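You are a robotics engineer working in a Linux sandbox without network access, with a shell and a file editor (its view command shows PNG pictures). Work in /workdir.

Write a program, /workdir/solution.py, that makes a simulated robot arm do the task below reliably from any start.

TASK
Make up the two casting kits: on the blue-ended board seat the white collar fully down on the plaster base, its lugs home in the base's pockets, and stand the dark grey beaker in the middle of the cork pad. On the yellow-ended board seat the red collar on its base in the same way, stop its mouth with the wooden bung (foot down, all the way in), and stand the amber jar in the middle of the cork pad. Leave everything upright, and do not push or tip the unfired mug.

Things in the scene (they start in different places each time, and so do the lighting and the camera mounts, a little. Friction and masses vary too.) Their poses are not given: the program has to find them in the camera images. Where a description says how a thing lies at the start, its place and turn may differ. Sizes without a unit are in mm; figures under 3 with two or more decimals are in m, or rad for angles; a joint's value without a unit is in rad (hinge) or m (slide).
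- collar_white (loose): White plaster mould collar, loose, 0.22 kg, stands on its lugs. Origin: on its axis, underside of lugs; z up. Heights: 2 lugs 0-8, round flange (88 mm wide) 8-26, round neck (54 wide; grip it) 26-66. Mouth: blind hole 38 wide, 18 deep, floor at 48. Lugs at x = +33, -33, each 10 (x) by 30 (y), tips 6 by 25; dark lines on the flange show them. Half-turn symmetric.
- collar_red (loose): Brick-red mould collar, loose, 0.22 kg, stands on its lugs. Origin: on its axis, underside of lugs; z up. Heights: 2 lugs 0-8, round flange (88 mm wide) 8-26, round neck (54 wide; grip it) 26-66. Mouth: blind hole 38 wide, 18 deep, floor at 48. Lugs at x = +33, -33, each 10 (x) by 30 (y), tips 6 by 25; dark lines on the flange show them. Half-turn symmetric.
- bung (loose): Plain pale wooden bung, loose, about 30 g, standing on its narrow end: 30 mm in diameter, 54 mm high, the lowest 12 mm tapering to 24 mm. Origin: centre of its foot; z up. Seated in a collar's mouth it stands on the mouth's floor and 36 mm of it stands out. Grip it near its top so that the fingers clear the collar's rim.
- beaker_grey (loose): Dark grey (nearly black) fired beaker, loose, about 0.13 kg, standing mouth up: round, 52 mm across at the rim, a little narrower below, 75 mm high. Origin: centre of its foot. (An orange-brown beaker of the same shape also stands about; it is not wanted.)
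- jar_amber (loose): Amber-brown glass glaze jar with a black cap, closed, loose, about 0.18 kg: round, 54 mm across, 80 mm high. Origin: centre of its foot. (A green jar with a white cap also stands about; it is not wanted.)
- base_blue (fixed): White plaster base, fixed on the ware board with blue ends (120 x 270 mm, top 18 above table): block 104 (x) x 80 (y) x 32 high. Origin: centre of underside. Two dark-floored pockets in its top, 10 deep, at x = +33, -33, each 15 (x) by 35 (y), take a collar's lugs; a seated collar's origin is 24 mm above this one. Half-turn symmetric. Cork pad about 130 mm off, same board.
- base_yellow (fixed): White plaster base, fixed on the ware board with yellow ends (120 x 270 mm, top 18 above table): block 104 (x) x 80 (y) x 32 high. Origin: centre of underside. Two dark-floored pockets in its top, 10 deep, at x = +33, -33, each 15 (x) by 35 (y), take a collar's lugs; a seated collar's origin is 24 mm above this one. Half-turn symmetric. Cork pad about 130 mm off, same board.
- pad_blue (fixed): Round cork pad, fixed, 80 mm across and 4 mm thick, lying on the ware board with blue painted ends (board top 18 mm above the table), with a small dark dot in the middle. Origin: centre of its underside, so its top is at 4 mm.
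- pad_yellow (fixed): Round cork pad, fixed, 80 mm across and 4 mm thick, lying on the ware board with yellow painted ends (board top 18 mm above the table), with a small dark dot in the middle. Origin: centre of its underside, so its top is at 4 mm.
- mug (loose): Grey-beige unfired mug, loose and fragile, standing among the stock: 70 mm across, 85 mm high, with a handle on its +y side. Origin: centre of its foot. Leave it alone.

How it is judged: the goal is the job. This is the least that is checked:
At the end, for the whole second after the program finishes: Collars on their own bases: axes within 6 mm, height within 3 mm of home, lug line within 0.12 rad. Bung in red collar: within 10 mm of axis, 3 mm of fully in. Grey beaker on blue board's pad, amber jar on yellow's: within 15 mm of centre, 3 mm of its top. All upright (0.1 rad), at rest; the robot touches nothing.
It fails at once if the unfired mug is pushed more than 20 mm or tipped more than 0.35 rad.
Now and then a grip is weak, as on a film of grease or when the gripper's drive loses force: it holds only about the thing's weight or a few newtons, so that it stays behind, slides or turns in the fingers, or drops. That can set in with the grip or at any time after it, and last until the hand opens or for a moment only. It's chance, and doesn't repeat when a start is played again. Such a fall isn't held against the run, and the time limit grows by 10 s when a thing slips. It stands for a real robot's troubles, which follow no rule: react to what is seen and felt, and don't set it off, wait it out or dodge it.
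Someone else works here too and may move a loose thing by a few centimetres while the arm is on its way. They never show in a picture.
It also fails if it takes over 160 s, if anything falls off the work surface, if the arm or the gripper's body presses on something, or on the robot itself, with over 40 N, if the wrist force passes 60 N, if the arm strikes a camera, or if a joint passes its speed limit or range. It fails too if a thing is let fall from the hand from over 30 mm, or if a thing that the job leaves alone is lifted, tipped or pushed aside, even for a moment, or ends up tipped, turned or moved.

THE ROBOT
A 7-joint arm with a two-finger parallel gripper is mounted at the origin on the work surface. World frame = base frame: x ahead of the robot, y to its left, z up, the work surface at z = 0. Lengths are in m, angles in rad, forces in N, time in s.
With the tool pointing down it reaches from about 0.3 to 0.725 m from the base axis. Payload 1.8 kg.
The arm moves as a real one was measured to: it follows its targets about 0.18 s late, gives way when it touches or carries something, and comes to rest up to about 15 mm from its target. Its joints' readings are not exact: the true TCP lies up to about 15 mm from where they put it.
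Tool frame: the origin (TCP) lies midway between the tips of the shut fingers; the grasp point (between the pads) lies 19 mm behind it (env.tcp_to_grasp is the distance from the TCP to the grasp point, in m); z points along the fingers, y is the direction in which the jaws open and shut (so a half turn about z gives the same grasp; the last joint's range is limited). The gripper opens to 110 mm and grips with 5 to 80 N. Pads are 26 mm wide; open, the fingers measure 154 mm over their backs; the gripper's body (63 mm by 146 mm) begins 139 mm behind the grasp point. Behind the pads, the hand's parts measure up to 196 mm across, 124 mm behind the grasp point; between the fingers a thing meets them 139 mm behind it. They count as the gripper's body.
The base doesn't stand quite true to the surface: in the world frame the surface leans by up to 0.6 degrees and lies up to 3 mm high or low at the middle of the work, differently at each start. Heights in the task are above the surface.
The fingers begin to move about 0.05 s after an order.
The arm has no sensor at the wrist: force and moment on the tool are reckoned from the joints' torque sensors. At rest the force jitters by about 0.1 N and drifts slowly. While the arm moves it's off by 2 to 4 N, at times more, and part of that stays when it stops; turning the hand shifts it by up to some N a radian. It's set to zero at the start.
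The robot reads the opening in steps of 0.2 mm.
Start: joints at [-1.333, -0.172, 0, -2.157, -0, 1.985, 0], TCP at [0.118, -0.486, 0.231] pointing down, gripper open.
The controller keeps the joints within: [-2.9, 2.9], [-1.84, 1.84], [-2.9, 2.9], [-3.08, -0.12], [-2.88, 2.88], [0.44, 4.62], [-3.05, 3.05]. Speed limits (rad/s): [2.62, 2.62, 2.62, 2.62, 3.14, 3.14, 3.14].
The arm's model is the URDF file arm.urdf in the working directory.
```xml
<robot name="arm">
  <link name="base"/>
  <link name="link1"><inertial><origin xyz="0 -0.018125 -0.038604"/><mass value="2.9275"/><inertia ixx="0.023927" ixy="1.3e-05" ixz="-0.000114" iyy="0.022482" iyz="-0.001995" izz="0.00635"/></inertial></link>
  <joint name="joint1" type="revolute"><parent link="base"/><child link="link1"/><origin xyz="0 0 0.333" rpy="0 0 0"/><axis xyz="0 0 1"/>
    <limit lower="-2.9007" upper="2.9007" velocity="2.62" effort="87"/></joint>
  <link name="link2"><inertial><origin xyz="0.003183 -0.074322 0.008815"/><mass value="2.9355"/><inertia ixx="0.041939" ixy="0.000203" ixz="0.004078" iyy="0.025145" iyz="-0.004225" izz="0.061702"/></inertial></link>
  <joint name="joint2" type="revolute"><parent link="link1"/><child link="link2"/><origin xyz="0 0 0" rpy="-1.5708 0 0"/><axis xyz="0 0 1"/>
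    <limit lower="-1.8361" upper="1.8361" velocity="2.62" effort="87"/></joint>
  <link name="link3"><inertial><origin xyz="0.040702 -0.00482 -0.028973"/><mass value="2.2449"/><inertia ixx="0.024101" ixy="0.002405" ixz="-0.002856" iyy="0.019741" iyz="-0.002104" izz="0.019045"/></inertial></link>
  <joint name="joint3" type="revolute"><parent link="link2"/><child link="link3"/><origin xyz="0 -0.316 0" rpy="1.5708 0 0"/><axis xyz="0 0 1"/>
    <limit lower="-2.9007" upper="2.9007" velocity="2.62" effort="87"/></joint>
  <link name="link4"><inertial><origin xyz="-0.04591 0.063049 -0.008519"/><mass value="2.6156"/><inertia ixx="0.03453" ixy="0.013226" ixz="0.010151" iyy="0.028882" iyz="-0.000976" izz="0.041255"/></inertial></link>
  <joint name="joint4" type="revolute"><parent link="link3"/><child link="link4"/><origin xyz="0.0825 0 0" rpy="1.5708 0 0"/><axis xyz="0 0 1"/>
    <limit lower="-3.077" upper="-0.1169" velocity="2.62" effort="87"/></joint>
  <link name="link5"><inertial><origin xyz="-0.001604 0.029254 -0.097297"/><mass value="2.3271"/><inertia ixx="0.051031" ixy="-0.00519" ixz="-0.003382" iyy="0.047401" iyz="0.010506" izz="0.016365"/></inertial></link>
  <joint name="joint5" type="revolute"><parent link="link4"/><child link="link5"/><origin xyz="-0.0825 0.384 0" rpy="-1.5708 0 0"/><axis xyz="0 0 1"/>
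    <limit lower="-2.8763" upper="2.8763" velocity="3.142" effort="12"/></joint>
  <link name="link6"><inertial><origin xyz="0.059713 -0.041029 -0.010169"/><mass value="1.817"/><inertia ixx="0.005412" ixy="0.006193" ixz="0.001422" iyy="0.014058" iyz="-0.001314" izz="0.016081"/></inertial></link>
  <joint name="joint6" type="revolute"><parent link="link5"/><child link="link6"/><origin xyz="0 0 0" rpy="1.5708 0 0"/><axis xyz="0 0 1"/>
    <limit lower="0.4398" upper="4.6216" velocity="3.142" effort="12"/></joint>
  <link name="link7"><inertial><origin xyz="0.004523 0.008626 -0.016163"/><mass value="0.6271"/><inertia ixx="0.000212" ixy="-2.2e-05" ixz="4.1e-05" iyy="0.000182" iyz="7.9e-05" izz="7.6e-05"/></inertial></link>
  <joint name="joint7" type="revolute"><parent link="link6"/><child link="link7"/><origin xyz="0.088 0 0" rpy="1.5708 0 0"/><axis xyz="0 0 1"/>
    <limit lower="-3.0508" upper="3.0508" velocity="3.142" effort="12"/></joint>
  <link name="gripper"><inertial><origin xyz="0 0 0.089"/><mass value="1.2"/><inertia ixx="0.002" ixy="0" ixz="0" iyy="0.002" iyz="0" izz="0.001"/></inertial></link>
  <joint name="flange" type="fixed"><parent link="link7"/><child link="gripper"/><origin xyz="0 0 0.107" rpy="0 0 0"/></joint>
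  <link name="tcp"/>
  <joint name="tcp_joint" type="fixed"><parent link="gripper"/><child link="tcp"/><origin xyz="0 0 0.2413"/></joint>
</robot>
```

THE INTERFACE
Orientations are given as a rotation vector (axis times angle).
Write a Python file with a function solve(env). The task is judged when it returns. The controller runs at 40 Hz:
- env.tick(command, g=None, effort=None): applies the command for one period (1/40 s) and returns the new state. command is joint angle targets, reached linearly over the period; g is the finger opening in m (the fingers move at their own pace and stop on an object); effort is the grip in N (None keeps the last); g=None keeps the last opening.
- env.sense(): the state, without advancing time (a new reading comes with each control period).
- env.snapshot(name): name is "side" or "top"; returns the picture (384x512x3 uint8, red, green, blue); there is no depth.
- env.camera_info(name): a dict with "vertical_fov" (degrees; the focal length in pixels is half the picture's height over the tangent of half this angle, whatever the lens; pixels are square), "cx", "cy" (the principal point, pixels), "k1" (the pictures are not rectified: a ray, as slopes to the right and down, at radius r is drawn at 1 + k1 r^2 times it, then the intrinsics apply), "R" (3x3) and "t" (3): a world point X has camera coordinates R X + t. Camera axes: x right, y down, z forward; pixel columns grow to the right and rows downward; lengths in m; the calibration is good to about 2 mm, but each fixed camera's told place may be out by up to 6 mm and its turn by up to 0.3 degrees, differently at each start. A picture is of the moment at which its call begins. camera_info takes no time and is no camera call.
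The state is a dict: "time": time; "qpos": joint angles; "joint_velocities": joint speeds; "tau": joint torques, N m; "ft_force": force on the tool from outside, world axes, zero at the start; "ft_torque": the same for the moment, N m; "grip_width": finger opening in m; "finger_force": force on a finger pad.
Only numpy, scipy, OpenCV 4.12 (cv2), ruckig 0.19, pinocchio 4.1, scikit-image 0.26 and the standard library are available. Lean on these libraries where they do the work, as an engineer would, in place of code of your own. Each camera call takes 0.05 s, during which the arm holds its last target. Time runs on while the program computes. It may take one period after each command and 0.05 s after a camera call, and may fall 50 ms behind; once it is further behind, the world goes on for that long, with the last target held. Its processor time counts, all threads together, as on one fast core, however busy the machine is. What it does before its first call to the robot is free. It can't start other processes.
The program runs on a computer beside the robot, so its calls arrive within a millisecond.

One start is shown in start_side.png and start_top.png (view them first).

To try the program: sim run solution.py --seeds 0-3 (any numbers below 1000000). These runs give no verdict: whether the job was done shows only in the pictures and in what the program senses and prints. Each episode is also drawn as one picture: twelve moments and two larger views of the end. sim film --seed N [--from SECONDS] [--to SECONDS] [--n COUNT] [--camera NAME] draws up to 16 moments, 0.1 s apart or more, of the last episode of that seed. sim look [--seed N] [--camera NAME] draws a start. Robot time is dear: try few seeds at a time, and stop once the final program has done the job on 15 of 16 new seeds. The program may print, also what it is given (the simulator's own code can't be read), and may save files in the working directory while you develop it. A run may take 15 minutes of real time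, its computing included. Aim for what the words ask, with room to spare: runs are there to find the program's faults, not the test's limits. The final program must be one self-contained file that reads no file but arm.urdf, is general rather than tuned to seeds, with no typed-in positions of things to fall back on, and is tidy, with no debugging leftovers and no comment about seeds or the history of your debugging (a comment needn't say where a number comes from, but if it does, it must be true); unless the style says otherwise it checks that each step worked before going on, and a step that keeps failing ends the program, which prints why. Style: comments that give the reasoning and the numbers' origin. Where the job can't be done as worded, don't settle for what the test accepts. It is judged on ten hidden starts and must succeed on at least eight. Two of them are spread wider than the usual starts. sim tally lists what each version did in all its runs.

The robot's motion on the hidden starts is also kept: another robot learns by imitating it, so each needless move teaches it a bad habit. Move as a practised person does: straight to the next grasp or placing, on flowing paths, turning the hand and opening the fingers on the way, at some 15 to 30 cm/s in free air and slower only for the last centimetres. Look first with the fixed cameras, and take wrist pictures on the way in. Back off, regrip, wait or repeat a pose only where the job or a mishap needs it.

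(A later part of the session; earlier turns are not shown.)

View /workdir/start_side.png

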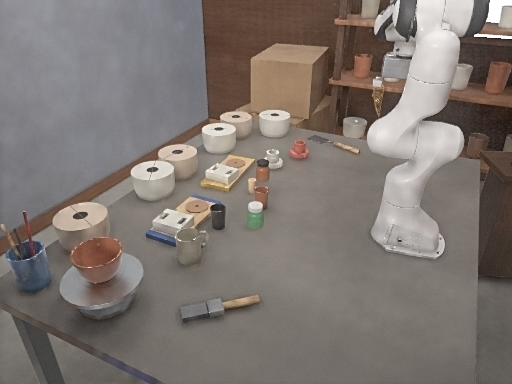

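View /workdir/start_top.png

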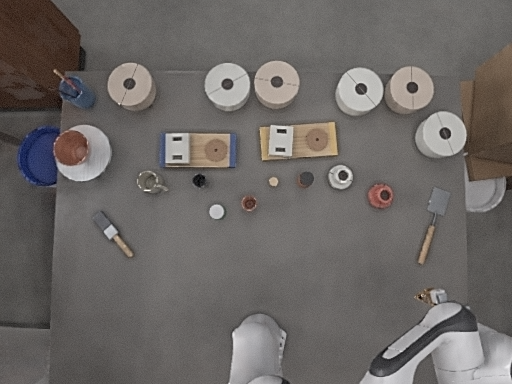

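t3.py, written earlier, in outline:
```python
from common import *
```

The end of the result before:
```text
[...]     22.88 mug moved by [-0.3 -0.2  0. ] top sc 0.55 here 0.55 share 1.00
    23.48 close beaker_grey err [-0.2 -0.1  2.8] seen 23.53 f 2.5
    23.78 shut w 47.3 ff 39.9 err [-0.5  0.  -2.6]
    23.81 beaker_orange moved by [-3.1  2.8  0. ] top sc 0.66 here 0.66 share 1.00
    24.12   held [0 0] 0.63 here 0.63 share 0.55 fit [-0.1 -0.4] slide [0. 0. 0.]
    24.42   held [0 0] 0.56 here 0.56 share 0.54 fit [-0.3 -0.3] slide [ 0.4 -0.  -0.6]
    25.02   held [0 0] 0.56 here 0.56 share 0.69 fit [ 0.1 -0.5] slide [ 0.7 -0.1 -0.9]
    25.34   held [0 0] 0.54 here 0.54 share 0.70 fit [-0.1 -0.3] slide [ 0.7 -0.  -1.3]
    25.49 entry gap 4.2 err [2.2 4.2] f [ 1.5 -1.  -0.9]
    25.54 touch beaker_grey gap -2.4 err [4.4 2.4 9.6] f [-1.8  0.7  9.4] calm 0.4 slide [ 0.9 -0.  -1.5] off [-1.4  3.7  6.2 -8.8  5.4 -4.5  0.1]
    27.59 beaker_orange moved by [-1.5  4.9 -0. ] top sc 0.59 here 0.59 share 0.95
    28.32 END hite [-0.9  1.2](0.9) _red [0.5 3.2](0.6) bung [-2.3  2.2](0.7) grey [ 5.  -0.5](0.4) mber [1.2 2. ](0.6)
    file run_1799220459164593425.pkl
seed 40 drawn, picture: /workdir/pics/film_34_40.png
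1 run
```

View /workdir/pics/film_34_40.png

```bash
cd /workdir; ls src; cat > lg.py <<'E'
from t3 import *
import sys
np.set_printoptions(precision=1)
d=pickle.load(open(sys.argv[1] if sys.argv[1]!='-' else sorted(glob.glob('data/run_*'))[-1],'rb'));L=d['log']
t=np.array([s['time'] for s in L]);dt=np.diff(t);print(t[0],np.round(sorted(dt)[-12:],3))
for a,b in zip(sys.argv[2::2],sys.argv[3::2]):
  for s in L[::int(__import__('os').environ.get('K',2))]:
    if float(a)<s['time']<float(b):print('%.2f'%s['time'],s['target'][:3]*1e3,s['path'][:3]*1e3,'%.2f'%s['path'][3],(tcp_pose(s['qpos']+s['off']).translation-s['path'][:3])*1e3,s['ft_force'],'%.1f %.1f'%(s['grip_width']*1e3,s['finger_force']))
  print()
E
python3 lg.py - 8.6 11.1 12.6 13.7 24.8 25.7
```

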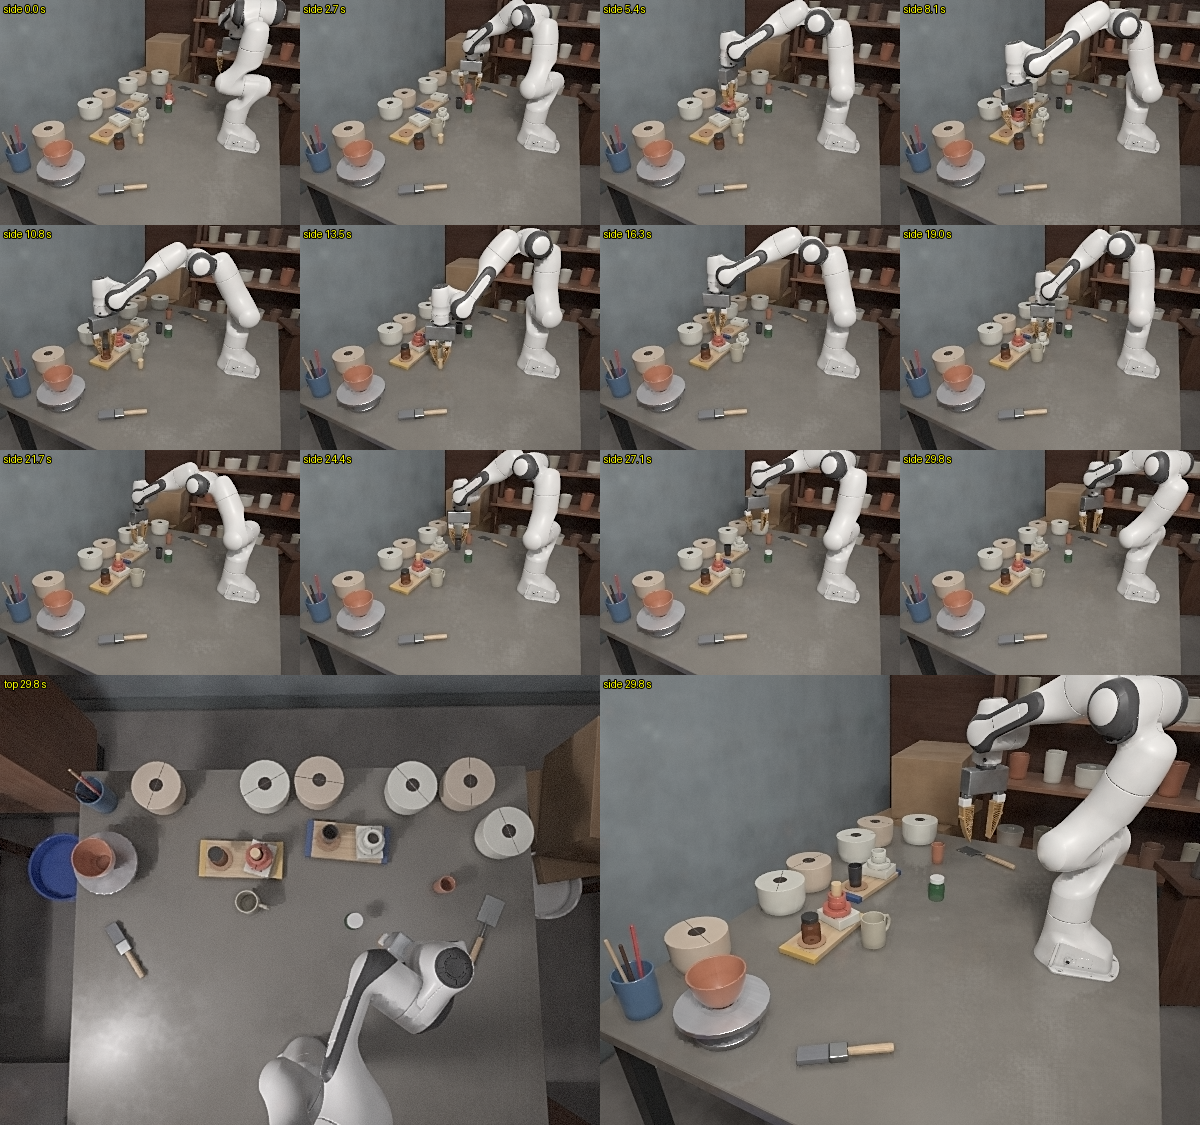

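```text
10_vision.py
20_scene.py
30_hand.py
40_watch.py
50_job.py
90_dbg.py
0.6833 [0.1 0.1 0.1 0.1 0.1 0.1 0.1 0.1 0.1 0.1 0.1 0.2]
8.65 [513.8 329.3  31.1] [513.8 329.3  38. ] -0.53 [-1.5 -0.4  6.3] [0.  0.  0.6] 92.0 0.0
8.70 [513.8 329.3  31.1] [513.8 329.3  33.9] -0.53 [-2.5 -0.1 -0.2] [ 1.5 -1.3 -1.8] 92.0 0.0
8.75 [513.8 329.3  31.1] [513.8 329.3  31.8] -0.53 [-3.1 -0.3 -5.5] [ 0.9 -1.3 -2.5] 92.0 0.0
8.80 [513.8 329.3  31.1] [513.8 329.3  31.1] -0.53 [-3.3 -0.7 -8.3] [-0.5 -0.7 -2.8] 82.8 0.0
8.85 [513.8 329.3  31.1] [513.8 329.3  31.1] -0.53 [-2.9 -0.7 -7.9] [-1.2 -0.3 -2.8] 66.1 0.0
8.90 [513.8 329.3  31.1] [513.8 329.3  31.1] -0.53 [-1.3  0.2 -5.1] [-0.5 -1.5 -3.1] 50.8 40.0
8.95 [513.8 329.3  31.1] [513.8 329.3  31.1] -0.53 [-0.1  0.9 -1.7] [ 0.4 -1.8 -2.1] 50.8 40.0
9.00 [513.8 329.3  72.9] [513.8 329.3  31.1] -0.53 [0.6 1.4 1.2] [ 1.1 -1.3 -1.7] 50.8 40.0
9.10 [513.8 329.3  68. ] [513.8 329.3  33. ] -0.53 [0.6 1.5 1.4] [ 0.1 -1.  -2.7] 50.8 40.0
9.15 [635.3 270.   68. ] [513.9 329.3  36.3] -0.53 [ 0.1  1.3 -2. ] [ 0.8 -0.1 -3.5] 50.8 40.0
9.20 [635.3 270.   68. ] [514.4 329.   41.4] -0.53 [-1.1  1.1 -6.4] [-0.2  0.  -3. ] 50.8 40.0
9.25 [635.3 270.   68. ] [515.8 328.3  47.4] -0.52 [ -3.    1.1 -10.1] [-0.5 -0.7 -3.6] 50.8 40.0
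9.30 [635.3 270.   68. ] [518.6 327.   53.7] -0.51 [ -5.3   1.4 -12.2] [-2.4 -1.8 -3.2] 50.8 40.0
9.40 [634.4 270.4  68.5] [528.8 322.   64.2] -0.48 [-10.    2.7  -9.6] [-1.3 -0.  -1.7] 50.8 40.0
9.45 [634.4 270.4  68.5] [536.3 318.4  67. ] -0.47 [-12.    3.6  -5.3] [-1.  -1.4 -0.2] 50.8 40.0
9.50 [634.4 270.4  68.5] [545.3 314.   68.2] -0.46 [-13.6   4.3  -0.7] [ 0.2 -1.8 -0.8] 50.8 40.0
9.55 [634.4 270.4  68.5] [555.5 309.   68.4] -0.45 [-14.6   4.7   2.6] [-2.4 -1.1 -1.4] 50.8 40.0
9.60 [634.4 270.4  68.5] [566.4 303.6  68.5] -0.45 [-14.8   4.5   3.9] [ 0.1  1.2 -0.6] 50.8 40.0
9.78 [634.4 270.4  68.4] [588.8 292.7  68.4] -0.45 [ 3.4 -5.1 -2.2] [ 0.2 -2.7 -1.4] 50.8 40.0
9.82 [634.4 270.4  68.4] [599.3 287.5  68.4] -0.45 [ 1.3 -4.4 -5.3] [ 1.8 -1.9 -0.8] 50.8 40.0
9.88 [634.4 270.4  68.4] [608.8 282.9  68.4] -0.45 [-2.1 -2.  -7.6] [ 3.1 -3.5 -3.1] 50.8 40.0
9.93 [634.4 270.4  68.4] [616.9 279.   68.4] -0.45 [-6.4  2.1 -8. ] [-0.2 -1.8 -4.3] 50.8 40.0
10.03 [634.3 270.5  68.4] [628.2 273.4  67. ] -0.45 [-12.   10.2  -1.9] [ 0.5 -0.1 -4.4] 50.8 40.0
10.07 [634.3 270.5  35.9] [631.5 271.8  65. ] -0.45 [-11.5  12.1   3.7] [-1.3 -0.  -1.1] 50.8 40.0
10.12 [634.3 270.5  35.9] [633.4 270.9  62.1] -0.45 [-8.7 11.6  9.2] [-1.1  0.8 -0.6] 50.8 40.0
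10.18 [634.3 270.5  35.9] [634.2 270.5  58.9] -0.45 [-5.2  8.2 12.4] [-0.6  1.7  0.2] 50.8 40.0
10.22 [634.3 270.5  35.9] [634.3 270.5  56.3] -0.45 [-2.1  2.7 12.2] [1.3 0.1 0.8] 50.8 40.0
10.32 [634.3 270.5  35.9] [634.3 270.5  54.2] -0.45 [ 2.4 -7.5  4.3] [ 1.1 -2.7 -1.2] 50.8 40.0
10.38 [634.3 270.5  35.9] [634.3 270.5  53.9] -0.45 [ 3.6 -9.9 -0.3] [-0.1 -3.7 -3.3] 50.8 40.0
10.43 [634.3 270.5  35.9] [634.3 270.5  53. ] -0.45 [ 3.2 -9.9 -3.4] [ 1.5 -2.1 -2.9] 50.8 40.0
10.47 [634.3 270.5  35.9] [634.3 270.5  51.4] -0.45 [ 1.6 -7.5 -4.5] [ 1.6 -3.9 -3.6] 50.8 40.0
10.53 [634.3 270.5  35.9] [634.3 270.5  49.7] -0.45 [ 0.7 -4.  -3. ] [ 2.3 -3.5 -2.1] 50.8 40.0
10.57 [634.3 270.5  35.9] [634.3 270.5  47.9] -0.45 [ 0.   0.  -0.9] [ 0.8 -2.9 -2.5] 50.8 40.0
10.62 [634.3 270.5  35.9] [634.3 270.5  46.2] -0.45 [-0.5  3.1  1. ] [ 1.3 -0.8 -2.8] 50.8 40.0
10.68 [634.3 270.5  35.9] [634.3 270.5  44.4] -0.45 [-0.7  4.3  2.8] [ 0.4 -0.3 -2.7] 50.8 40.0
10.72 [634.3 270.5  35.9] [634.3 270.5  42.7] -0.45 [-0.5  3.6  4.2] [-0.5 -0.5 -2.6] 50.8 40.0
10.78 [634.3 270.5  35.9] [634.3 270.5  40.9] -0.45 [0.4 1.9 5.3] [-2.3  2.   4.4] 50.8 40.0
10.82 [634.3 270.5  35.9] [634.3 270.5  39.2] -0.45 [1.6 0.4 7.1] [ 0.1 -0.8  2.9] 50.8 40.0
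10.88 [634.3 270.5  35.9] [634.3 270.5  37.5] -0.45 [ 2.5 -0.7  8.8] [-0.  -0.6  4.5] 50.8 40.0
10.93 [637.1 269.6  46.2] [637.1 269.6  46.2] -0.45 [-0.  -0.  -0.1] [-1.6 -0.6  7.3] 50.8 40.0
10.97 [637.1 269.6  46.2] [637.1 269.6  46.2] -0.45 [-0.   0.1 -0. ] [ 1.5 -1.   0.4] 53.8 0.0
11.03 [637.1 269.6  46.2] [637.1 269.6  46.2] -0.45 [-0.3 -0.1 -0.1] [ 0.4 -2.1 -0.5] 66.9 0.0
11.07 [637.1 269.6 119. ] [637.1 269.6  46.2] -0.45 [-0.3 -0.3  0.3] [-0.2 -2.5 -0.8] 74.1 0.0

12.62 [431.  247.3  23.2] [442.9 248.6 103.7] -1.23 [ 2.  -4.5 -4.7] [-0.8 -1.6 -1.2] 52.1 0.0
12.72 [430.8 247.4  23.4] [433.9 247.7 101.8] -1.23 [ 7.3 -2.5 -0.2] [-0.2 -2.2  1.6] 52.1 0.0
12.78 [430.8 247.4  23.4] [431.9 247.5  98.5] -1.23 [ 8.  -1.4  4.3] [ 2.1 -1.9  2.7] 52.1 0.0
12.82 [430.8 247.4  23.4] [431.  247.4  93.2] -1.23 [ 6.4 -1.   8.7] [ 1.7 -0.6  1.9] 52.1 0.0
12.88 [430.8 247.4  23.4] [430.8 247.4  86. ] -1.23 [ 3.2 -1.3 11.9] [-0.2 -0.9  2.6] 52.1 0.0
12.93 [430.8 247.4  23.4] [430.8 247.4  77.1] -1.23 [ 0.1 -1.7 13.6] [ 1.8 -1.2  1.7] 52.1 0.0
13.07 [430.8 247.4  23.4] [430.8 247.4  57.4] -1.23 [-3.1 -2.4 -0.5] [ 0.1  0.3 -2.7] 52.1 0.0
13.12 [430.8 247.4  23.4] [430.8 247.4  47.7] -1.23 [-4.  -2.9 -2.1] [-0.9 -0.7 -2. ] 52.1 0.0
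13.18 [430.8 247.4  23.4] [430.8 247.4  39.2] -1.23 [-4.3 -3.  -2.1] [-2.3 -0.7 -3. ] 52.1 0.0
13.22 [430.8 247.4  23.4] [430.8 247.4  32.4] -1.23 [-3.7 -2.7 -0.5] [-2.  -0.6 -3.1] 52.1 0.0
13.28 [430.8 247.4  23.4] [430.8 247.4  27.6] -1.23 [-2.5 -2.   2. ] [-1.4 -1.4 -1.3] 52.1 0.0
13.38 [430.8 247.5  23.1] [430.8 247.5  23.4] -1.23 [ 0.8 -0.1  6.3] [ 0.3 -0.9  0.2] 52.1 0.0
13.43 [430.8 247.5  23.1] [430.8 247.5  23.1] -1.23 [1.7 0.4 6.9] [ 1.  -0.9  1.5] 49.1 0.0
13.47 [430.8 247.5  23.1] [430.8 247.5  23.1] -1.23 [1.6 0.4 6.6] [ 0.5 -0.7  2. ] 35.1 0.0
13.53 [430.8 247.5  23.1] [430.8 247.5  23.1] -1.23 [1.4 0.3 6.1] [-1.8 -1.4 10.6] 26.8 40.0
13.57 [430.8 247.5  23.1] [430.8 247.5  23.1] -1.23 [1.4 0.3 6.2] [-2.1 -1.5 11.3] 26.8 40.0

24.84 [696.8 -82.3 108.2] [ 614.3 -126.8  108.2] -0.70 [-1.9 -0.5 -6.7] [ 3.2 -0.1 -0.9] 47.3 39.9
24.89 [696.8 -82.3 108.2] [ 626.7 -120.1  108.2] -0.68 [-3.4 -1.8 -6.9] [ 0.2  0.1 -2.1] 47.3 39.9
24.94 [696.8 -82.3 108.2] [ 638.9 -113.5  108.2] -0.67 [-7.  -4.2 -6.3] [ 1.3  1.3 -1.6] 47.3 39.9
24.99 [696.8 -82.3 108.2] [ 650.7 -107.2  108.2] -0.67 [-11.3  -7.3  -4.5] [ 0.7 -1.2 -2.4] 47.3 39.9
25.09 [696.8 -82.2  89.2] [671.1 -96.1 107.7] -0.67 [-16.  -11.4   2. ] [ 0.7 -1.8  0.7] 47.3 39.9
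25.14 [696.8 -82.2  78.9] [679.  -91.8 106.2] -0.67 [-14.7 -10.9   6.5] [ 0.8 -3.4 -0.6] 47.3 39.9
25.19 [696.8 -82.2  78.9] [685.5 -88.3 102.9] -0.67 [-11.7  -8.9  11.1] [-0.4 -1.6  3. ] 47.3 39.9
25.24 [696.8 -82.2  78.9] [690.4 -85.6  97.7] -0.67 [-7.6 -5.6 14.4] [ 0.9 -1.8  3. ] 47.3 39.9
25.29 [696.8 -82.2  46.4] [693.8 -83.8  91. ] -0.67 [-4.2 -1.6 15.4] [-0.9 -2.5  2.6] 47.3 39.9
25.34 [696.8 -82.2  46.4] [695.7 -82.8  83.2] -0.67 [-1.8  2.2 13.8] [ 0.4 -0.7  0.5] 47.3 39.9
25.44 [696.6 -82.2  46.3] [696.6 -82.1  68. ] -0.67 [1.1 5.2 5.4] [ 2.   0.4 -1.1] 47.3 39.9
25.49 [696.6 -82.2  46.3] [696.6 -82.2  62. ] -0.67 [2.2 4.2 0.6] [ 1.7 -1.6 -1. ] 47.3 39.9
25.54 [696.6 -82.2  46.3] [696.6 -82.2  57.8] -0.67 [ 4.4  2.4 -1.8] [-6.5  3.5 25.7] 47.3 38.9
25.59 [700.9 -79.8  56. ] [700.9 -79.8  56. ] -0.67 [ 2.3 -1.6  1.5] [-0.3  0.  -2. ] 47.3 39.9
25.64 [700.9 -79.8  56. ] [700.9 -79.8  56. ] -0.67 [ 2.8 -2.7  2.7] [-0.8 -2.7  0.2] 56.5 0.0
25.69 [700.9 -79.8  56. ] [700.9 -79.8  56. ] -0.67 [ 2.4 -2.6  3.1] [-0.6 -2.7 -0.2] 68.9 0.0
```

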